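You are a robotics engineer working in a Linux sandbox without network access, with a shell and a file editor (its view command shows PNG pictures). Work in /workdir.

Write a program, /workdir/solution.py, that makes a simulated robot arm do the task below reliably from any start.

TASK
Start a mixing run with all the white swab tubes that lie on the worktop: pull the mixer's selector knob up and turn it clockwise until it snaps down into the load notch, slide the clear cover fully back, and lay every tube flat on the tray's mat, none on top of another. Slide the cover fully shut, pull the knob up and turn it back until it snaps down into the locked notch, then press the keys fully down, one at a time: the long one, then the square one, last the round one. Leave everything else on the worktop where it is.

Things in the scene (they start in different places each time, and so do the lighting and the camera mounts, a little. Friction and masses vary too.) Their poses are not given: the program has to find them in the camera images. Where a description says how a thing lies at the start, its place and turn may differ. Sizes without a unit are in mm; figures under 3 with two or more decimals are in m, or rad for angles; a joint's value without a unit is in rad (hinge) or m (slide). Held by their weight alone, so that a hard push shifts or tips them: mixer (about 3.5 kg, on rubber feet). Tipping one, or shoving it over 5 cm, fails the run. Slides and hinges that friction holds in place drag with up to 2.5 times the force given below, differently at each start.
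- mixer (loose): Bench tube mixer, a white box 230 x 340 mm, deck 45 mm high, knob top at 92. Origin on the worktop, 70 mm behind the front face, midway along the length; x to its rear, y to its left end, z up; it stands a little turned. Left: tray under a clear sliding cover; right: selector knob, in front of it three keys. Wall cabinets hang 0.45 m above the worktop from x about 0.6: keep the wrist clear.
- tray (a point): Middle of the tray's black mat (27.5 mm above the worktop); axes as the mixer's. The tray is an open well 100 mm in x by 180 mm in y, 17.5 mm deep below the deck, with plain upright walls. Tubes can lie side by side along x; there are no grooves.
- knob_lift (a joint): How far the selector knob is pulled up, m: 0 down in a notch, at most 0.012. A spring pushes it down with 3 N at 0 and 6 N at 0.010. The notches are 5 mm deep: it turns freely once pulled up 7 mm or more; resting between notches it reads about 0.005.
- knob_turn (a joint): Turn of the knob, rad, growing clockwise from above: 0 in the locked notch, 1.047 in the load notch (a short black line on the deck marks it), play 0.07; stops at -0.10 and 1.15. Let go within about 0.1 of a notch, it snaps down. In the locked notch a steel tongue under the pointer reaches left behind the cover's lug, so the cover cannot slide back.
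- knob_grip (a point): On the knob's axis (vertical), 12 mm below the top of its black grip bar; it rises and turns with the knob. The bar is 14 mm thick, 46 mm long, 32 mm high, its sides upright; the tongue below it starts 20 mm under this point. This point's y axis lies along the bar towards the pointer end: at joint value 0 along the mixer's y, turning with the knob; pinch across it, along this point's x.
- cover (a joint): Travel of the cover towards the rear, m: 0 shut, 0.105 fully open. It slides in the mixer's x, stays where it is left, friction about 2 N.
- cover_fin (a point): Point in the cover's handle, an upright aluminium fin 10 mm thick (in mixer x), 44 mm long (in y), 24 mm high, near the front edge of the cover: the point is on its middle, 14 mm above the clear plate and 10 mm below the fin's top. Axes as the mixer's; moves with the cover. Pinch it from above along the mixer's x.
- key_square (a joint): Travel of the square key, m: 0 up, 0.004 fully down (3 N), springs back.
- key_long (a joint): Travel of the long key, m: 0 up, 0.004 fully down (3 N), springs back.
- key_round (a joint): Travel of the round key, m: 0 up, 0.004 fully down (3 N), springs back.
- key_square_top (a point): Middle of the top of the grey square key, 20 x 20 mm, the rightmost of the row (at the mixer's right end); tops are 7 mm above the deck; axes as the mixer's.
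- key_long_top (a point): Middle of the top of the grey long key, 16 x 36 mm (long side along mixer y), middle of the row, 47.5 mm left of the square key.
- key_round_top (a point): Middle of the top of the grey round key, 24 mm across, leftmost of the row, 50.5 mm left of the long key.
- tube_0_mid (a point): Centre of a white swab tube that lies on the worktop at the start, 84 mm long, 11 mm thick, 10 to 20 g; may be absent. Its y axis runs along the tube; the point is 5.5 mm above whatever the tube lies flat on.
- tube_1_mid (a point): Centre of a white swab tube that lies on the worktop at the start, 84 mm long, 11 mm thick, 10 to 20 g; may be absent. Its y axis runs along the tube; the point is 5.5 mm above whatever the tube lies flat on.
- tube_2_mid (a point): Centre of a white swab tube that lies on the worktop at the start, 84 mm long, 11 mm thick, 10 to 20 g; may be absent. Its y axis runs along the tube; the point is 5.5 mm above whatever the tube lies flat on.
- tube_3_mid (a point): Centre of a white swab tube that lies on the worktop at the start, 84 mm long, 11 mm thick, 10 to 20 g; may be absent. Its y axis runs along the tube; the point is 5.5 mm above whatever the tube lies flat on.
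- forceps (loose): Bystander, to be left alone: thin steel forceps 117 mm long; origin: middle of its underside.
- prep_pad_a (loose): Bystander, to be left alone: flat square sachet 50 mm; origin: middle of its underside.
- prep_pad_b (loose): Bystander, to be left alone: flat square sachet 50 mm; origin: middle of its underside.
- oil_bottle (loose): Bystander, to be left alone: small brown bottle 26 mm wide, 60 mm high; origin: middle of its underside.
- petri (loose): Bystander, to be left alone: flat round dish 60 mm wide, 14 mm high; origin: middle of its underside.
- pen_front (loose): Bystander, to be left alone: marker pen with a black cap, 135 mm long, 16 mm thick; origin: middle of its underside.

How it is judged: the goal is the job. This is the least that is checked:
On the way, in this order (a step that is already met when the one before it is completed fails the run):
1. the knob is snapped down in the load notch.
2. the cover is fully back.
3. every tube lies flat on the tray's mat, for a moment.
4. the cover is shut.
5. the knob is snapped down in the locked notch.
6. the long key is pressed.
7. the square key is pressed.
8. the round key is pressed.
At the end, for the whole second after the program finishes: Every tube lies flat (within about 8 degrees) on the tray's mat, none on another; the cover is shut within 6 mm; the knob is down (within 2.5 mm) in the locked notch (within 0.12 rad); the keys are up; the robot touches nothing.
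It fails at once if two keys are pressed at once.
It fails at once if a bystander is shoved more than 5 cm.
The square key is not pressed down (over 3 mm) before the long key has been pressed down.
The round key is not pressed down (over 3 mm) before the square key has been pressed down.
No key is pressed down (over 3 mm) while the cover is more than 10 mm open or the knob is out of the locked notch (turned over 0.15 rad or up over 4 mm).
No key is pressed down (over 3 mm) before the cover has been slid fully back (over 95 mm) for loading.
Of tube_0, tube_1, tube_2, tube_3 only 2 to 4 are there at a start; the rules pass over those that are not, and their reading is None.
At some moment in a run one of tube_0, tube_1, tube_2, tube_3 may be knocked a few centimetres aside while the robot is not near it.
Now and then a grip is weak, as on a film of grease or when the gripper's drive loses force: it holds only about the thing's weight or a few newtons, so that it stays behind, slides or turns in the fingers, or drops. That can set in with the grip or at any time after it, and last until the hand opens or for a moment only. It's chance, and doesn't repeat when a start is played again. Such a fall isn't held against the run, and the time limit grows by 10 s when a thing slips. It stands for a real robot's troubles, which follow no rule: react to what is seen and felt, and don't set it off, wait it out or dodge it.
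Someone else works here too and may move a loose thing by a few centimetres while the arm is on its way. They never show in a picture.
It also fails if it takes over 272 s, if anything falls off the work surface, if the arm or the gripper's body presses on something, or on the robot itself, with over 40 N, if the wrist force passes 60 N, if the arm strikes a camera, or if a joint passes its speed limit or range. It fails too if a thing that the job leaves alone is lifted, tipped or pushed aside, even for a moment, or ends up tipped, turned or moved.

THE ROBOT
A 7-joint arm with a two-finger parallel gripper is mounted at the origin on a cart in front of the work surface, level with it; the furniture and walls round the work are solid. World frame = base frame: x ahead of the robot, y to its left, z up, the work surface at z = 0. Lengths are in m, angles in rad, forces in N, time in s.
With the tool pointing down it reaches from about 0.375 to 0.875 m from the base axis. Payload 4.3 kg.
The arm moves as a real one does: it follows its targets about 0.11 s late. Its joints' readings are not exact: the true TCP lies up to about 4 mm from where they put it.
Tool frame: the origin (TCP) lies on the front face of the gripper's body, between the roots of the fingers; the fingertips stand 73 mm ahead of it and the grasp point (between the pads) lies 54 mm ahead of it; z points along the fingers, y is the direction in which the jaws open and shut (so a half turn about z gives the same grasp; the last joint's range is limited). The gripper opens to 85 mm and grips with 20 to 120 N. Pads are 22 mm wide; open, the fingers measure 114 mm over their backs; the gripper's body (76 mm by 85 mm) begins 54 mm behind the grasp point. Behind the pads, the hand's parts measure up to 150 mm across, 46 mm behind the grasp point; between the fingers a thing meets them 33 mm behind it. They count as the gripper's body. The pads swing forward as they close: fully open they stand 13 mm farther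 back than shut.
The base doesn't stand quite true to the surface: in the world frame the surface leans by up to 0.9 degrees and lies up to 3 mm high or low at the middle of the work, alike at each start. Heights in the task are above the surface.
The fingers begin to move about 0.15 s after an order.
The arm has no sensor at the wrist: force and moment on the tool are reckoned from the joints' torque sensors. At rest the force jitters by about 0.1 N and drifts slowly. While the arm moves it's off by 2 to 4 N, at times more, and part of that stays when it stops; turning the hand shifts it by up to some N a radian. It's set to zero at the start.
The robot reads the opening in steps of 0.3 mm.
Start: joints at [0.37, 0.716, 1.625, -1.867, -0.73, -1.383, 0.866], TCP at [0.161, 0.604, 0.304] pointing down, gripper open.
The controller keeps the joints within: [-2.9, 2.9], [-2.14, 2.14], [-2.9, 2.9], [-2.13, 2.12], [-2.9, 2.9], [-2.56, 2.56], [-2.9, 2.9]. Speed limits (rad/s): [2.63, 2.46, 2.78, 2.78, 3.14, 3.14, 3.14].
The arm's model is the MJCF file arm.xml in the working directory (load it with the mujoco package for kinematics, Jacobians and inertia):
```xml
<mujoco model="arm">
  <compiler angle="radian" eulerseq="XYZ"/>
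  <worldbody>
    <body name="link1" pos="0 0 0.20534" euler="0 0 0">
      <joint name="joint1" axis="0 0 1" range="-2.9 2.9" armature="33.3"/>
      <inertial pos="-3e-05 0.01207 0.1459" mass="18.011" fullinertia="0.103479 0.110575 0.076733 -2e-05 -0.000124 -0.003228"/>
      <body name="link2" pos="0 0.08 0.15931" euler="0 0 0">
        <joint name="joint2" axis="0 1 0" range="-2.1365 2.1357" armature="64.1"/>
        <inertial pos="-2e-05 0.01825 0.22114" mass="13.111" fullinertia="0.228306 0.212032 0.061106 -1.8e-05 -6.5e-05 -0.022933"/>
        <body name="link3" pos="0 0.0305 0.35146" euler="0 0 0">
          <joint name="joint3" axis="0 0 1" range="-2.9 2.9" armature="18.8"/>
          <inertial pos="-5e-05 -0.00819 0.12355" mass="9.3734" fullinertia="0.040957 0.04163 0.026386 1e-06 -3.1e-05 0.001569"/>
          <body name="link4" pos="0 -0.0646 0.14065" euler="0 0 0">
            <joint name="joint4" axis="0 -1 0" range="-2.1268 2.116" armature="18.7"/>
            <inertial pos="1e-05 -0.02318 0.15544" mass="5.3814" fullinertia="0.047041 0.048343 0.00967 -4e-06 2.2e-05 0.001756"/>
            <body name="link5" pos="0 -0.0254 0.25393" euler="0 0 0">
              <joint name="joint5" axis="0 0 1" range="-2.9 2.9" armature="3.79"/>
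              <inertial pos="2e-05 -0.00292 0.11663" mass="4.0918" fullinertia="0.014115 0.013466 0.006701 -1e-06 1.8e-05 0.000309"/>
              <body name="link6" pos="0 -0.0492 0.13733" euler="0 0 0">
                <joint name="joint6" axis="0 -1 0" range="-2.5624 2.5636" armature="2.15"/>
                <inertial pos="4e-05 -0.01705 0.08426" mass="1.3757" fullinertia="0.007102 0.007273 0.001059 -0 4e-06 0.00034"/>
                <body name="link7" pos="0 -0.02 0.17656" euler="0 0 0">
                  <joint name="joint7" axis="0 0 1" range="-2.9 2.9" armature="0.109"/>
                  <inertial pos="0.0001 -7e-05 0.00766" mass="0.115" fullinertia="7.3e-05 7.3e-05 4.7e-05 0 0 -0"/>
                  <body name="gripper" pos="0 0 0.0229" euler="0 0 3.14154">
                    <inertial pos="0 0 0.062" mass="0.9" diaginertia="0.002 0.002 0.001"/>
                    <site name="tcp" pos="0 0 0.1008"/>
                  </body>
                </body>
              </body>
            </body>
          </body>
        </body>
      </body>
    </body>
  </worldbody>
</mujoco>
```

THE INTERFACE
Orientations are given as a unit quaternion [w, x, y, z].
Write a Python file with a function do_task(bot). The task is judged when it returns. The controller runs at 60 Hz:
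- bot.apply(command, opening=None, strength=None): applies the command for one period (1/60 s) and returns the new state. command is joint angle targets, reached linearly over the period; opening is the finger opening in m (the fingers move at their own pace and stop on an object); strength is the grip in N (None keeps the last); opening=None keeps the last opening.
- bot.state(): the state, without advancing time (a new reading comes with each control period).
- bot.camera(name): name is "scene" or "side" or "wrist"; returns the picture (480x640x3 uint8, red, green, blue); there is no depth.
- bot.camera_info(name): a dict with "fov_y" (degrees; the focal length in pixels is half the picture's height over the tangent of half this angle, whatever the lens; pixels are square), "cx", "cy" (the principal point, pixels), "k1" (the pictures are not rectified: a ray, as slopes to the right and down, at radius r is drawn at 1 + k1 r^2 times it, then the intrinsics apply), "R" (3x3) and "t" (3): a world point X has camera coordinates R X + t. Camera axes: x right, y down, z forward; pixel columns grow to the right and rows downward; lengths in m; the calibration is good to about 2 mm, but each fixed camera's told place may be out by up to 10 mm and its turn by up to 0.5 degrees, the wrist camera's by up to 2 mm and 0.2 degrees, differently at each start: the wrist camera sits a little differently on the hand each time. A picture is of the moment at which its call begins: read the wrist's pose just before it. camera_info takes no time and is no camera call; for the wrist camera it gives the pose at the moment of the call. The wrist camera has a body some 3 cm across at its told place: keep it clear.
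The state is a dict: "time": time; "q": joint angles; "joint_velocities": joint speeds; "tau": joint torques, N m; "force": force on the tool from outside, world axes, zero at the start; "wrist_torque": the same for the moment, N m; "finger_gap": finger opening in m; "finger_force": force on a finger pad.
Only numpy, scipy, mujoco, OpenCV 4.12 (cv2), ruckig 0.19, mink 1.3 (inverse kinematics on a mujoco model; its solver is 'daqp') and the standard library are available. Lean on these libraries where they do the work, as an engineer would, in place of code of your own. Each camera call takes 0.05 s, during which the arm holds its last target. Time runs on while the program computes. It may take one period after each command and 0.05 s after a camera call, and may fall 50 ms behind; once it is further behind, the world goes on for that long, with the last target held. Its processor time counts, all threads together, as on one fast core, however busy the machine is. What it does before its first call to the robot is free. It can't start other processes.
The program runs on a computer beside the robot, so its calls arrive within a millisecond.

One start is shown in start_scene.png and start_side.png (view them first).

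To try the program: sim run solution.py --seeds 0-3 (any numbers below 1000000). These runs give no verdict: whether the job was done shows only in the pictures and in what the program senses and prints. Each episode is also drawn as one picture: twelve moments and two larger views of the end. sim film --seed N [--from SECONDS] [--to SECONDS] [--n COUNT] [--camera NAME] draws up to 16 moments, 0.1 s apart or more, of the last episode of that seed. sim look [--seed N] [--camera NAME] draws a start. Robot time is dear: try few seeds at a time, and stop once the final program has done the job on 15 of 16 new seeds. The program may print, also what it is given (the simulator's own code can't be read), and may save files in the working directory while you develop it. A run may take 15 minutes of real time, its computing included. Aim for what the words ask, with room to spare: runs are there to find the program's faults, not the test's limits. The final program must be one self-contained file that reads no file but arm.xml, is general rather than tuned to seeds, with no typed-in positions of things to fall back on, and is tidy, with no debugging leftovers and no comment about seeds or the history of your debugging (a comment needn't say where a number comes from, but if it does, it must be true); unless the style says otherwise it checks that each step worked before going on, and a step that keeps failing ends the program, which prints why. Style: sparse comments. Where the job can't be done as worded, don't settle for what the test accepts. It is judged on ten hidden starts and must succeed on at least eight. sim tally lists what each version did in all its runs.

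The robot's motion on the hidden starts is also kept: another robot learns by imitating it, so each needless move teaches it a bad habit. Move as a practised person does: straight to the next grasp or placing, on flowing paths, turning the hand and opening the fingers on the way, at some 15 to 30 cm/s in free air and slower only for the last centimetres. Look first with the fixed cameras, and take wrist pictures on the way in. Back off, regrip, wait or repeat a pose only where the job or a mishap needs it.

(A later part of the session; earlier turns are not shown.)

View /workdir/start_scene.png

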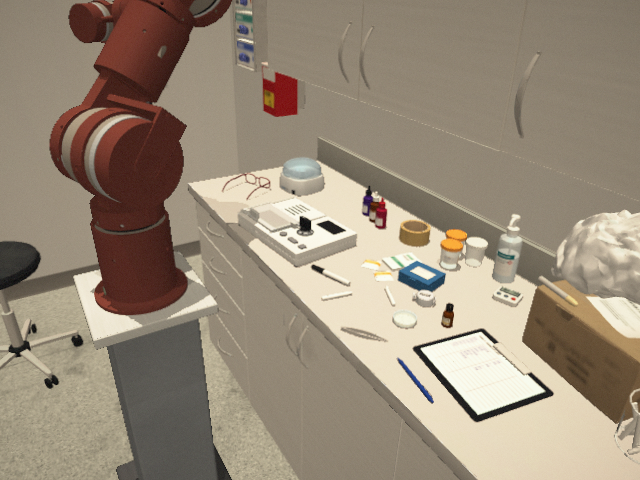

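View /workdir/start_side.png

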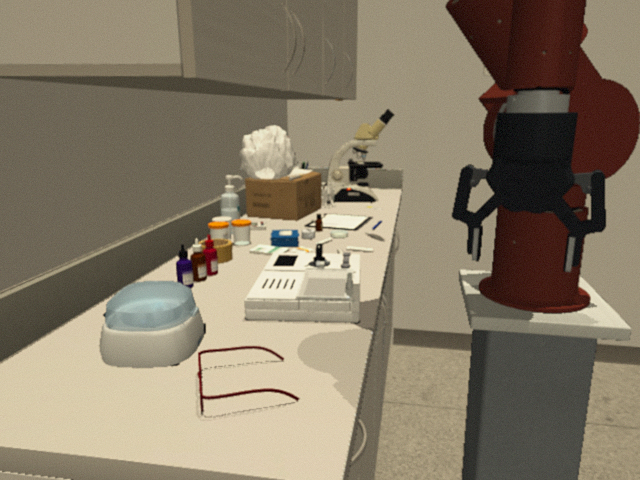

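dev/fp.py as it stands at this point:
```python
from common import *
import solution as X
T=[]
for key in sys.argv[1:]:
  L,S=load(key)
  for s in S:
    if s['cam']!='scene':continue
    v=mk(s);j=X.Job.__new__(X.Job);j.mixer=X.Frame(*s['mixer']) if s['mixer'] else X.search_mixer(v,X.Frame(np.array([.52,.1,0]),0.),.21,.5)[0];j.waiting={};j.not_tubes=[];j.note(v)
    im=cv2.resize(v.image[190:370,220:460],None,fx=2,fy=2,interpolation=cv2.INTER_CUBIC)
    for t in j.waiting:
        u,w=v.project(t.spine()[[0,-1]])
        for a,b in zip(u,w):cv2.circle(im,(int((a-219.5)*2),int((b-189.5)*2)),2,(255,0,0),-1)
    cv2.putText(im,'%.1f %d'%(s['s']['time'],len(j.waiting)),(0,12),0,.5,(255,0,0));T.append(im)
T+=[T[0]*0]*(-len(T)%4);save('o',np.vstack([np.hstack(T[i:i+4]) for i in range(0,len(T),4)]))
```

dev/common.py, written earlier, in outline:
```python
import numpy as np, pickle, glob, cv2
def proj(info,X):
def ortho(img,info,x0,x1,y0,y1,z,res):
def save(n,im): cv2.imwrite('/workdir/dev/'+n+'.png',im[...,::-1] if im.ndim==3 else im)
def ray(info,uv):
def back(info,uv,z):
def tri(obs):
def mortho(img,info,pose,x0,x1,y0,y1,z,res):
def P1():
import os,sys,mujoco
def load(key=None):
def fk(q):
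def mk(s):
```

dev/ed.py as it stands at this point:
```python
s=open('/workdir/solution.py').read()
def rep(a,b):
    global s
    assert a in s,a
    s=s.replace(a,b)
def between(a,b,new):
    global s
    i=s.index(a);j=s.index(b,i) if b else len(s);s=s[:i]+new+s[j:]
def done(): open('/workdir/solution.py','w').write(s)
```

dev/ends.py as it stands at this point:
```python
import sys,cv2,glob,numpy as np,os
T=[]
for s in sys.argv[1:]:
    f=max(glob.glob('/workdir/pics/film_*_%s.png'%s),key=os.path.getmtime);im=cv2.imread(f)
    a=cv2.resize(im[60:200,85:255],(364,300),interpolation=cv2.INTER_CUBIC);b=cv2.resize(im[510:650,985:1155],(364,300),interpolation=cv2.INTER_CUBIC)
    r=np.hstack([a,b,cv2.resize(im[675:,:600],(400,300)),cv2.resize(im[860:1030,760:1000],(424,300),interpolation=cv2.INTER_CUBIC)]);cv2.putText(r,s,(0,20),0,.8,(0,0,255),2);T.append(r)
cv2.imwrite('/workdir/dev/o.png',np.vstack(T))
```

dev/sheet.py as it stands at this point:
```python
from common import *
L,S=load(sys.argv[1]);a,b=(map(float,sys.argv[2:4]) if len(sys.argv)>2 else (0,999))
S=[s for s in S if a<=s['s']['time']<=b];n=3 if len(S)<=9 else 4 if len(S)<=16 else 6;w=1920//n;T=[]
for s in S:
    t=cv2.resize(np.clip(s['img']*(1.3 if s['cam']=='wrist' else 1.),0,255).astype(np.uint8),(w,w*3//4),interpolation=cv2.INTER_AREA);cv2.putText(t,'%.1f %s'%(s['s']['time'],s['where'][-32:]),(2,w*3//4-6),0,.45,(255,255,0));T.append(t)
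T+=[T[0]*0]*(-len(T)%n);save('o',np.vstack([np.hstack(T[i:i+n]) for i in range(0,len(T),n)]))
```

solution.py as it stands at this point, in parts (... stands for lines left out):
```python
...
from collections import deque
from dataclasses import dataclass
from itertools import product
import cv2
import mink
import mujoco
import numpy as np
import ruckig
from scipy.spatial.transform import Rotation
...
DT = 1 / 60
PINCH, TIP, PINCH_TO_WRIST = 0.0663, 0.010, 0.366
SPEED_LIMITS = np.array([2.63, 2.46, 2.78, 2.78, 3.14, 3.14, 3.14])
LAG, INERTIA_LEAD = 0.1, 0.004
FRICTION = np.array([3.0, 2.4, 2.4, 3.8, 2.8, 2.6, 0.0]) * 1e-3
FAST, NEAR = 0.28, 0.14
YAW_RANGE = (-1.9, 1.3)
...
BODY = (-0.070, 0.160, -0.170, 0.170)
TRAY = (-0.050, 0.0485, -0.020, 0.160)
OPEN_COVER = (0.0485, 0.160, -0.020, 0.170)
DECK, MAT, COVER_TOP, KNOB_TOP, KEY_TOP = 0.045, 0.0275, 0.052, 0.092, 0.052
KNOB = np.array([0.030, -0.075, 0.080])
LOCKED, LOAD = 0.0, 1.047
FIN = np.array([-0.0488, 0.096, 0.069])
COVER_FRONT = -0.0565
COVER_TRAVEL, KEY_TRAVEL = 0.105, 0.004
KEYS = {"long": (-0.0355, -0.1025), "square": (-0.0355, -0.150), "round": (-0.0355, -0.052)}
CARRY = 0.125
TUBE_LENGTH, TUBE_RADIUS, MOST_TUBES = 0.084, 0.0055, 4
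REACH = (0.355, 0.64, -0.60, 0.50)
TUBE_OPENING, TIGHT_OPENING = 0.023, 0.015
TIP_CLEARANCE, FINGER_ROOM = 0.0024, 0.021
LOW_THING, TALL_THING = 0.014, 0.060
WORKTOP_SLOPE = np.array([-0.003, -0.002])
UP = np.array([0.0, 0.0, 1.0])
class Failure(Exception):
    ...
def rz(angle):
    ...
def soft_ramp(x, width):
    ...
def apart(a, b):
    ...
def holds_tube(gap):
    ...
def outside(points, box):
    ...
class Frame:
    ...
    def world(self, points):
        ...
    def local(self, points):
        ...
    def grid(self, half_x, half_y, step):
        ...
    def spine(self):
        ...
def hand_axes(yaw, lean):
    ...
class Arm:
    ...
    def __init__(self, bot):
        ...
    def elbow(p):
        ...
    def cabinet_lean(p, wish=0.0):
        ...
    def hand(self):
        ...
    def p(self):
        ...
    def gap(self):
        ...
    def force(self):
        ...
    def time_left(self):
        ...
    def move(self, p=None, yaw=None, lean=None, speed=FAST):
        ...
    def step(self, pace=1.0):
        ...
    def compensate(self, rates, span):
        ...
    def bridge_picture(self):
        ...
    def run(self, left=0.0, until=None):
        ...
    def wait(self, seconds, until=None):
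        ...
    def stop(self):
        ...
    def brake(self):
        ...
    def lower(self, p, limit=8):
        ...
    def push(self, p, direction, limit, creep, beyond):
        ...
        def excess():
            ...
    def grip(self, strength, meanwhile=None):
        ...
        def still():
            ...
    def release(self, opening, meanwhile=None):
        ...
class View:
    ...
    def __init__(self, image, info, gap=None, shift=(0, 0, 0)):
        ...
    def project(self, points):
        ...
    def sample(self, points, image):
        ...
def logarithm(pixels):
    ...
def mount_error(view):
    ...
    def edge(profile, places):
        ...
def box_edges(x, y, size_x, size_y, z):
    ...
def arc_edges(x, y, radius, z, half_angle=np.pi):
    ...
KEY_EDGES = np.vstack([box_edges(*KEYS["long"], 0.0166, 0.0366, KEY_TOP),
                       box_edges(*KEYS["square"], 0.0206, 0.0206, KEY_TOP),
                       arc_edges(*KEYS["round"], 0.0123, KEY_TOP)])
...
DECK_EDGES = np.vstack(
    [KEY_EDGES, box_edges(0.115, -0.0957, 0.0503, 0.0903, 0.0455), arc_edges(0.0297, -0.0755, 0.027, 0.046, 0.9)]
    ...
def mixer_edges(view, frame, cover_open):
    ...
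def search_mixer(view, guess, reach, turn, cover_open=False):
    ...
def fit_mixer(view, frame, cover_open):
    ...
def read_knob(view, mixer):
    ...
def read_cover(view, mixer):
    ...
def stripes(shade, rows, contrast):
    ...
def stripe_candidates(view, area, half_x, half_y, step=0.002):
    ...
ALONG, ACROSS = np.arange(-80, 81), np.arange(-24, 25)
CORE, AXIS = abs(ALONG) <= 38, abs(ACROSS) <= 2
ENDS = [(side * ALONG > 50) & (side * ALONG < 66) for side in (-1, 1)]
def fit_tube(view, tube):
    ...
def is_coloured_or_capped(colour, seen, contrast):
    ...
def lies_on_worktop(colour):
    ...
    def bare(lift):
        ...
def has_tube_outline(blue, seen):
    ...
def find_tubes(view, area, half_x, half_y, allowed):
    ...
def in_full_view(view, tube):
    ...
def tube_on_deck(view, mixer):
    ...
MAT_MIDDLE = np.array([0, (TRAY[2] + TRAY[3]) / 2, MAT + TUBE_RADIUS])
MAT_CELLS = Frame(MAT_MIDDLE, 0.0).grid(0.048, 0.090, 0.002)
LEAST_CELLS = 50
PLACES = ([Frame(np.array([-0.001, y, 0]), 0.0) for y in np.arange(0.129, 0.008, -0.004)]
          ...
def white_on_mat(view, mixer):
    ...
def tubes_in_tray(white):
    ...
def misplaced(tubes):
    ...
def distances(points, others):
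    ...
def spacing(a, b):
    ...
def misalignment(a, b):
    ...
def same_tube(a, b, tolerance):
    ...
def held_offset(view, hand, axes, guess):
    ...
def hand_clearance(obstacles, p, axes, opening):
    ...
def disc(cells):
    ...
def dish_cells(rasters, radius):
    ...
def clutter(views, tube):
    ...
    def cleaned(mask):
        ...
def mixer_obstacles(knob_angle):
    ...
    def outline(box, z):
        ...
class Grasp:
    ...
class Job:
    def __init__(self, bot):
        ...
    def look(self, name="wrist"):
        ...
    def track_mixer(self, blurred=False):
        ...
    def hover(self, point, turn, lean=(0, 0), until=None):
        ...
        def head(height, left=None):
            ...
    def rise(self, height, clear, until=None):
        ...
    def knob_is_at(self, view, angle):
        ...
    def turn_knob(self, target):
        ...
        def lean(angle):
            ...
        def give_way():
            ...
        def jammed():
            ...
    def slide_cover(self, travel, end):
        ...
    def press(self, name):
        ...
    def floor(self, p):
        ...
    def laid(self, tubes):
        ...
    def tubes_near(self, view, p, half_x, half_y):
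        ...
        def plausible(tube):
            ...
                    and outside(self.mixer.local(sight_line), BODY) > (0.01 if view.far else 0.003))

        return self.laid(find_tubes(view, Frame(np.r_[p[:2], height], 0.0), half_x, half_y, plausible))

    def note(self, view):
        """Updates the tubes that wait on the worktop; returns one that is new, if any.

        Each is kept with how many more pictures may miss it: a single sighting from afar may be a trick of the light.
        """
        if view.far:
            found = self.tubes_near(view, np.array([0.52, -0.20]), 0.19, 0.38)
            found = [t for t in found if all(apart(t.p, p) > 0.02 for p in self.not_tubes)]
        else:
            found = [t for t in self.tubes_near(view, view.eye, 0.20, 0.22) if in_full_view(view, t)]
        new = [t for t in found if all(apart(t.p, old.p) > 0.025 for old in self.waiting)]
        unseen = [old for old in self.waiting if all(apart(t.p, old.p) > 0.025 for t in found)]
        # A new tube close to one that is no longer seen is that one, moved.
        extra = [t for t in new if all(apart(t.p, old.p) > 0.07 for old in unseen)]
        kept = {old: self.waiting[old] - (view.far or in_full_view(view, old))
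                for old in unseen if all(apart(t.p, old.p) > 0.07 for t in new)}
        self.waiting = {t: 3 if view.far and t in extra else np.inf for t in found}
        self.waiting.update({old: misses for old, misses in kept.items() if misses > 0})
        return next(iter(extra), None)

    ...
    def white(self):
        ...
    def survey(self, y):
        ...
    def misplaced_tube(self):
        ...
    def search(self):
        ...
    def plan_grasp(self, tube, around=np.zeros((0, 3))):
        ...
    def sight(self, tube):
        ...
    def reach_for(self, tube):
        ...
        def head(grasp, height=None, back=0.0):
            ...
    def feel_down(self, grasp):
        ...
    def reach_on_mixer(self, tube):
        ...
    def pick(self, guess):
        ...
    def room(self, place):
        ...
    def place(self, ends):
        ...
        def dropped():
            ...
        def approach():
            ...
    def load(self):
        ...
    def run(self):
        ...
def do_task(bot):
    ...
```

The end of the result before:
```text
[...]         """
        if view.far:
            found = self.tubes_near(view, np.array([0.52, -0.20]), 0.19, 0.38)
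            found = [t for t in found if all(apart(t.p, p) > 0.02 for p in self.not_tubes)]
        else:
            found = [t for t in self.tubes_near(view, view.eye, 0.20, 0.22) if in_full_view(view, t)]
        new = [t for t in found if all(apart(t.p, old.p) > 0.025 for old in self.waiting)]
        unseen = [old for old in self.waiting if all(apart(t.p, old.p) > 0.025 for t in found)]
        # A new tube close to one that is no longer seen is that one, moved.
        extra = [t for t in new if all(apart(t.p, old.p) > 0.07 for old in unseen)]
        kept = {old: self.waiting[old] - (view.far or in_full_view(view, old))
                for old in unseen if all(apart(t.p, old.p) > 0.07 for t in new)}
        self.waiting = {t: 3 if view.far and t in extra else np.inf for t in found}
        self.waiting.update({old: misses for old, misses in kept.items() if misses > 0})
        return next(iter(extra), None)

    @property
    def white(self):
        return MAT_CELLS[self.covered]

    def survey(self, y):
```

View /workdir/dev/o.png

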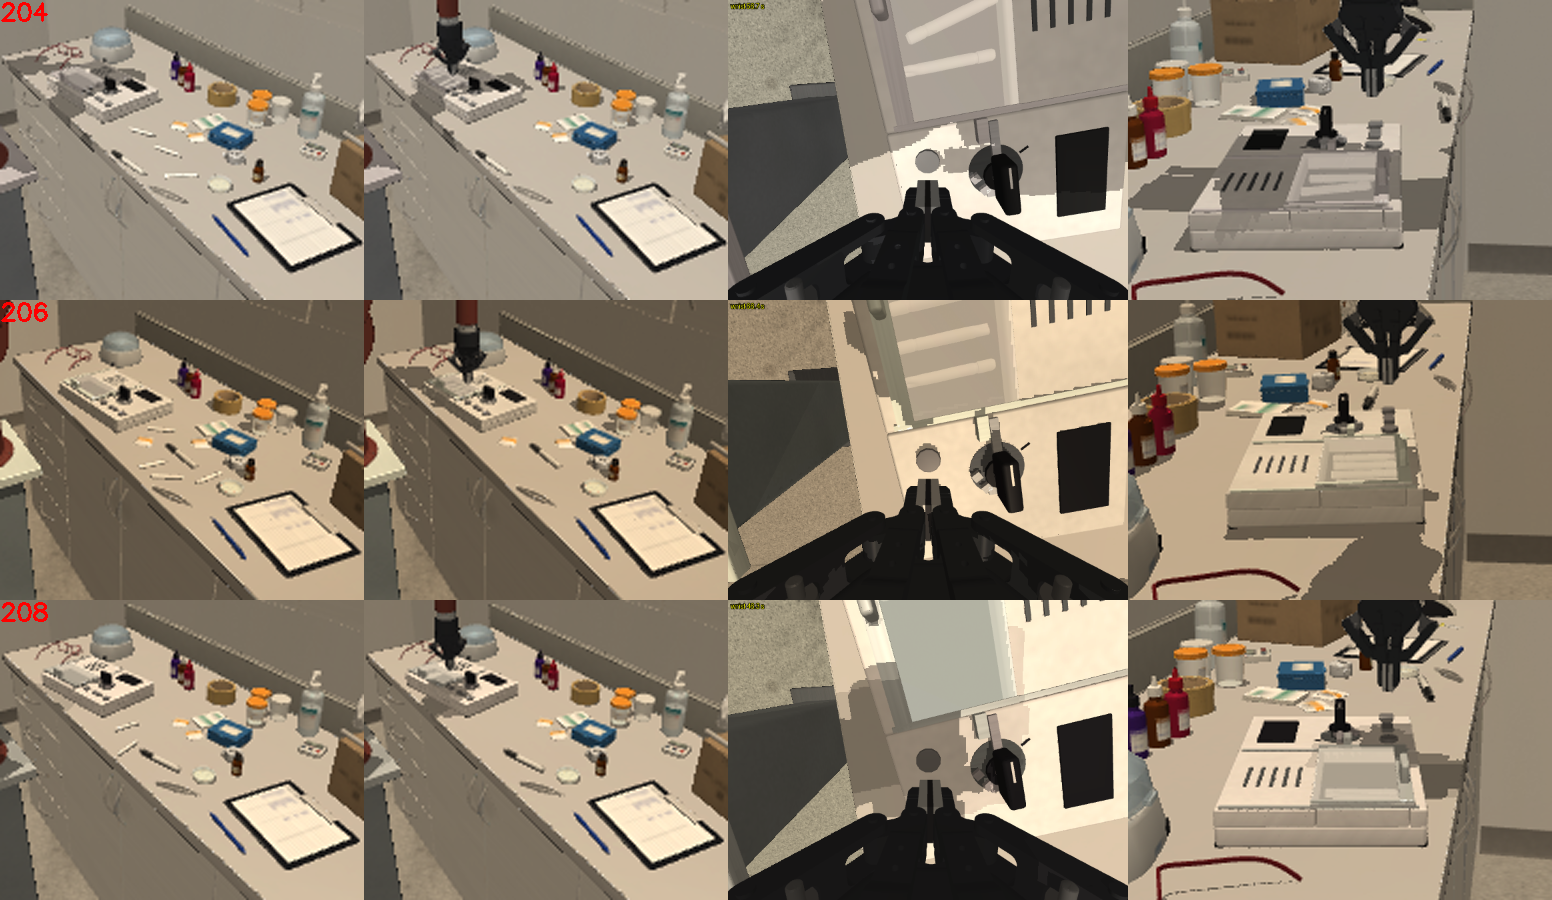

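```bash
cd /workdir/dev && python fp.py 4805386; python - <<'EOF'
from common import *
import solution as X
L,S=load('4805386')
for s in S:
    if s['cam']=='scene':
        v=mk(s);c=[t for t in X.stripe_candidates(v,X.Frame(np.array([.52,-.2,.0055]),0.),.19,.38) if X.apart(t.p,(.55,-.32))<.07]
        print(round(s['s']['time']),[(t.p[:2].round(3).tolist(),round(float(t.yaw),2),bool(X.fit_tube(v,t))) for t in c])
EOF
```

View /workdir/dev/o.png

```text
0 [([0.55, -0.318], 1.18, True)]
11 [([0.582, -0.314], 1.18, False)]
19 [([0.582, -0.314], 1.18, False)]
29 [([0.582, -0.314], 1.18, False)]
38 []
```

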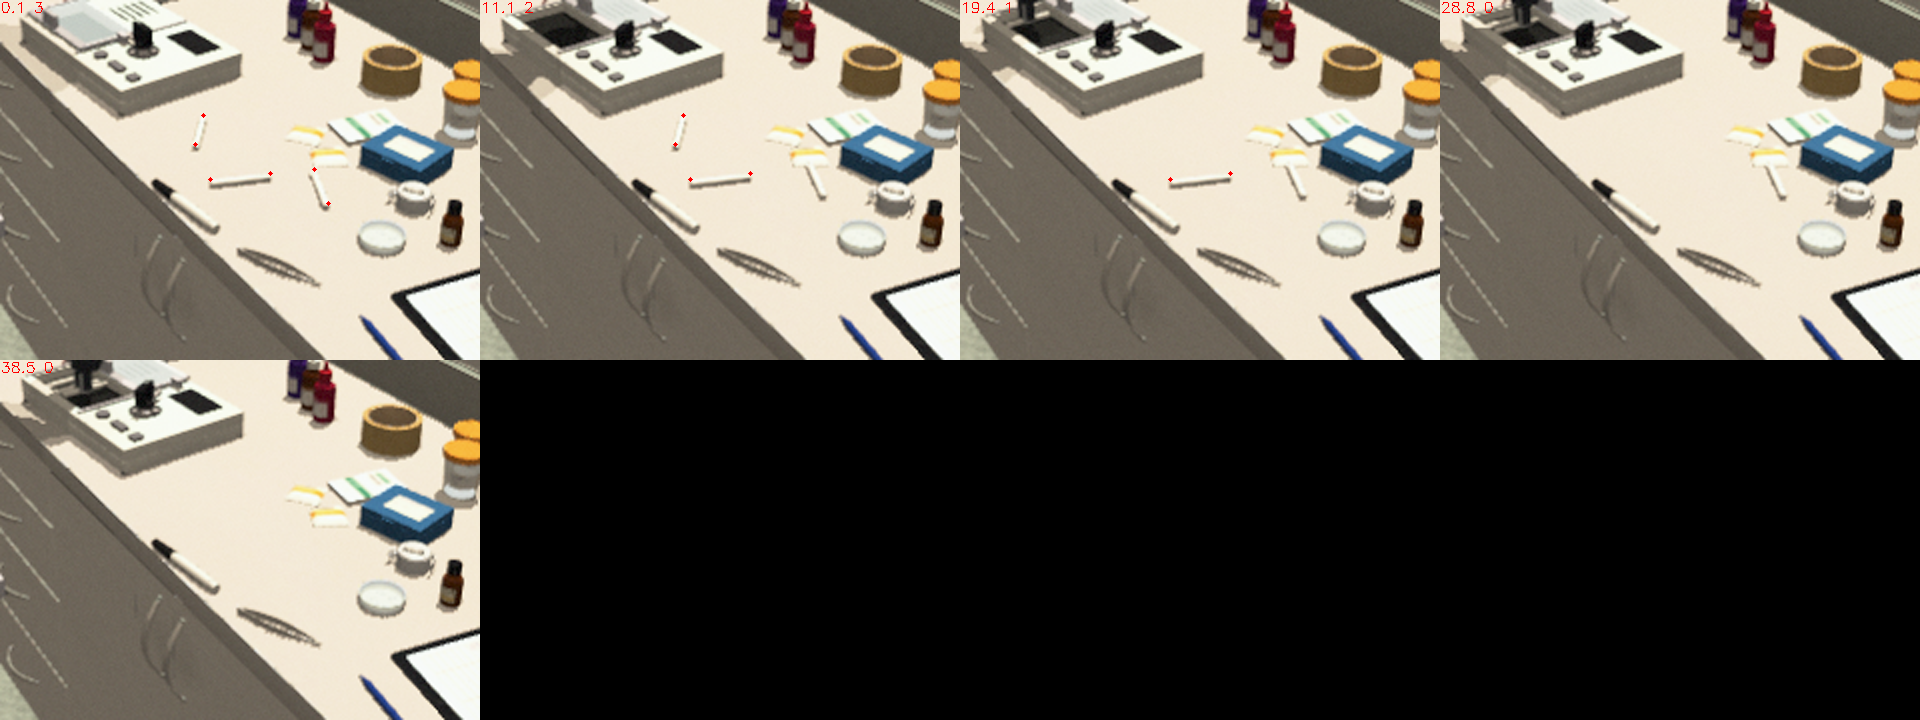

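```bash
cd /workdir/dev && cat > e16.py <<'EOF'
from ed import *
rep('''        Each is kept with how many more pictures may miss it: a single sighting from afar may be a trick of the light.
        """
''','''        Each is kept with the number of pictures that may yet show its place bare, as a single
        sighting from afar can be a trick of the light.
        """
        def bare(old):
            return (self.waiting[old] < np.inf and (view.far or in_full_view(view, old))
                    and all(apart(c.p, old.p) > 0.06 for c in stripe_candidates(view, old, 0.1, 0.1)))

''')
rep('''        kept = {old: self.waiting[old] - (view.far or in_full_view(view, old))
                for old in unseen if all(apart(t.p, old.p) > 0.07 for t in new)}
''','''        kept = {old: self.waiting[old] - bare(old) for old in unseen if all(apart(t.p, old.p) > 0.07 for t in new)}
''')
rep("{t: 3 if view.far","{t: 2 if view.far")
done()
EOF
python e16.py; python - <<'EOF'
from common import *
import solution as X
for key in('4790053','4805386','4963623'):
  L,S=load(key);j=X.Job.__new__(X.Job);j.waiting={};j.not_tubes=[]
  for s in S:
    if s['cam']!='scene':continue
    v=mk(s);j.mixer=X.Frame(*s['mixer']) if s['mixer'] else X.search_mixer(v,X.Frame(np.array([.52,.1,0]),0.),.21,.5)[0];j.note(v)
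    print(key,round(s['s']['time']),[(t.p[:2].round(2).tolist(),float(n)) for t,n in j.waiting.items()])
    if s['s']['time']>20:break
EOF
cd ..; awk 'length>120{print FILENAME": "FNR}' solution.py; sim run solution.py --seeds 210-213; sim tally | tail -1; python dev/ends.py 210 211 212 213
```

View /workdir/dev/o.png

```text
4790053 0 [([0.44, -0.21], 2.0), ([0.46, -0.35], 2.0), ([0.48, -0.18], 2.0), ([0.51, -0.31], 2.0), ([0.56, -0.12], 2.0)]
4790053 11 [([0.44, -0.21], inf), ([0.46, -0.35], inf), ([0.48, -0.18], inf), ([0.51, -0.31], inf), ([0.56, -0.12], 1.0)]
4805386 0 [([0.55, -0.32], 2.0), ([0.49, -0.1], 2.0), ([0.47, -0.24], 2.0)]
4805386 11 [([0.49, -0.1], inf), ([0.47, -0.24], inf), ([0.55, -0.32], 2.0)]
4805386 19 [([0.47, -0.24], inf), ([0.49, -0.1], inf), ([0.55, -0.32], 2.0)]
4805386 29 [([0.47, -0.24], inf), ([0.49, -0.1], inf), ([0.55, -0.32], 2.0)]
4963623 0 [([0.48, -0.28], 2.0), ([0.47, -0.14], 2.0)]
4963623 11 [([0.48, -0.28], inf), ([0.48, -0.14], inf)]
4963623 15 [([0.48, -0.28], inf), ([0.48, -0.14], inf)]
4963623 21 [([0.48, -0.28], inf), ([0.48, -0.14], inf)]
seed 210: ran (48.23 s, 0.17 s of it while the program computed)
  peaks (forces smoothed over 0.04 s; joint_speed as a share of its limit): {'wrist_N': 19.87, 'joint_speed': 0.47}; upsets: ['tube_0 was moved 23 mm at 14.8 s', 'tube_0 knocked at 41.0 s']
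  printed:
    no tube here after all
seed 211: ran (49.01 s, 0.21 s of it while the program computed)
  peaks (forces smoothed over 0.04 s; joint_speed as a share of its limit): {'wrist_N': 24.87, 'joint_speed': 0.47}; upsets: ['mixer was moved 22 mm at 2.1 s', 'tube_3 knocked at 35.5 s']
seed 212: ran (64.7 s, 0.13 s of it while the program computed)
  peaks (forces smoothed over 0.04 s; joint_speed as a share of its limit): {'wrist_N': 22.79, 'joint_speed': 0.47}
  printed:
    the tube got away; looking for it
    the tube got away; looking for it
    the tube got away; looking for it
seed 213: ran (63.33 s, 0.17 s of it while the program computed)
  peaks (forces smoothed over 0.04 s; joint_speed as a share of its limit): {'wrist_N': 24.51, 'joint_speed': 0.47}
seed 210 drawn, picture: /workdir/pics/film_59_210.png
seed 211 drawn, picture: /workdir/pics/film_59_211.png
seed 212 drawn, picture: /workdir/pics/film_59_212.png
seed 213 drawn, picture: /workdir/pics/film_59_213.png
4 run
version 28, solution.py as it stands: 4 runs, on seeds 210-213; peak wrist force 25 N, highest fall 1 mm, largest shift of a thing to be left alone 0 mm
```

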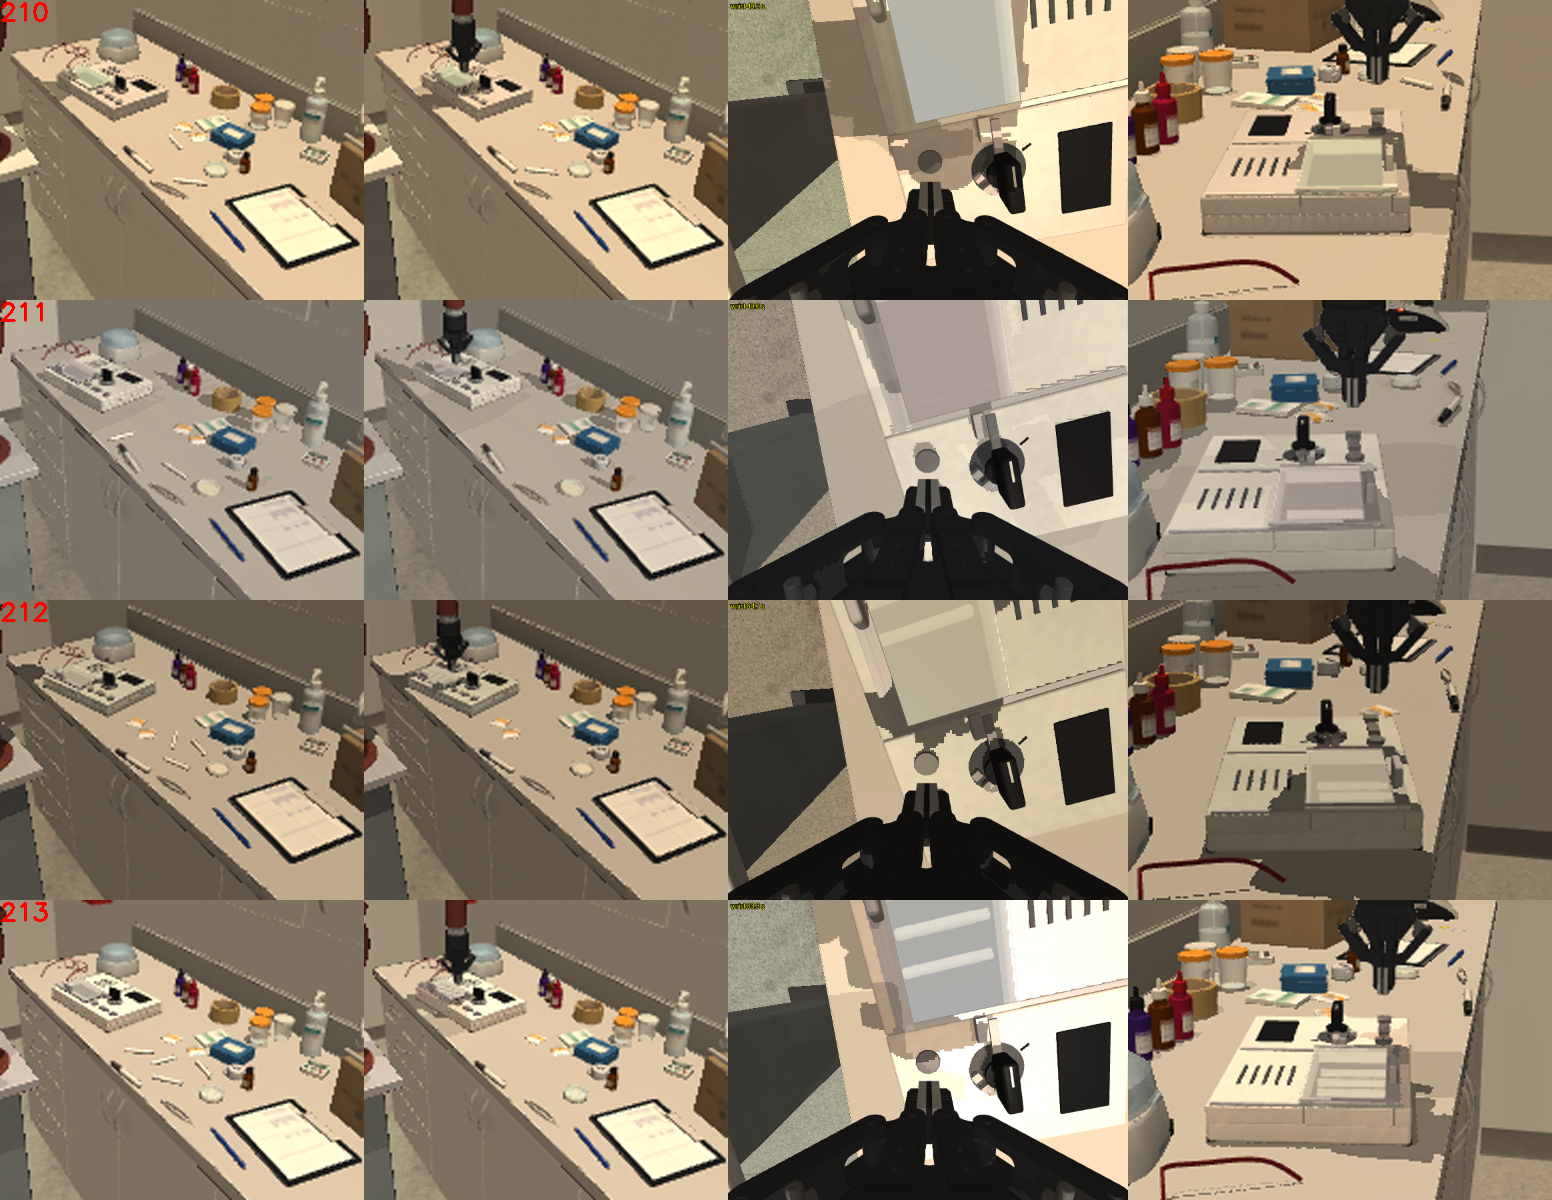

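```bash
cd /workdir && sim film --seed 212 --from 13 --to 43 --n 16 --camera wrist; cd dev; (echo CUT=27; cat cut.py) > h1.py; ./go 210 dev/h1.py | tee out.txt; K=$(grep -o 'log [0-9]*' out.txt | cut -d' ' -f2); python sheet.py $K 19 27; ls -t ../pics | head -3
```

View /workdir/dev/o.png

```text
picture: /workdir/pics/part_3_212.png
seed 210: ran (28.31 s, 0.19 s of it while the program computed)
  peaks (forces smoothed over 0.04 s; joint_speed as a share of its limit): {'wrist_N': 20.56, 'joint_speed': 0.47}; upsets: ['tube_0 was moved 23 mm at 14.6 s']
  printed:
    log 4685251
    6.9 turn_knob ([0.4829, 0.1222, 0.0004], [[0.53, -0.23], [0.45, -0.42]])
    11.3 slide_cover ([0.4819, 0.1231, -0.0], [[0.53, -0.23], [0.45, -0.42]])
    16.7 place (False, [], [[0.45, -0.42]])
    16.7 the tube got away; looking for it
    16.8 search [[-0.006, -0.353, 1.38]]
    23.1 place (True, [[-0.001, 0.13]], [[0.43, -0.43]])
    27.0 Stopped: cut.
    mixer [ 0.481  0.123 -0.   ] 0.13
seed 210 drawn, picture: /workdir/pics/film_60_210.png
1 run
film_60_210.png
part_3_212.png
film_59_213.png
```

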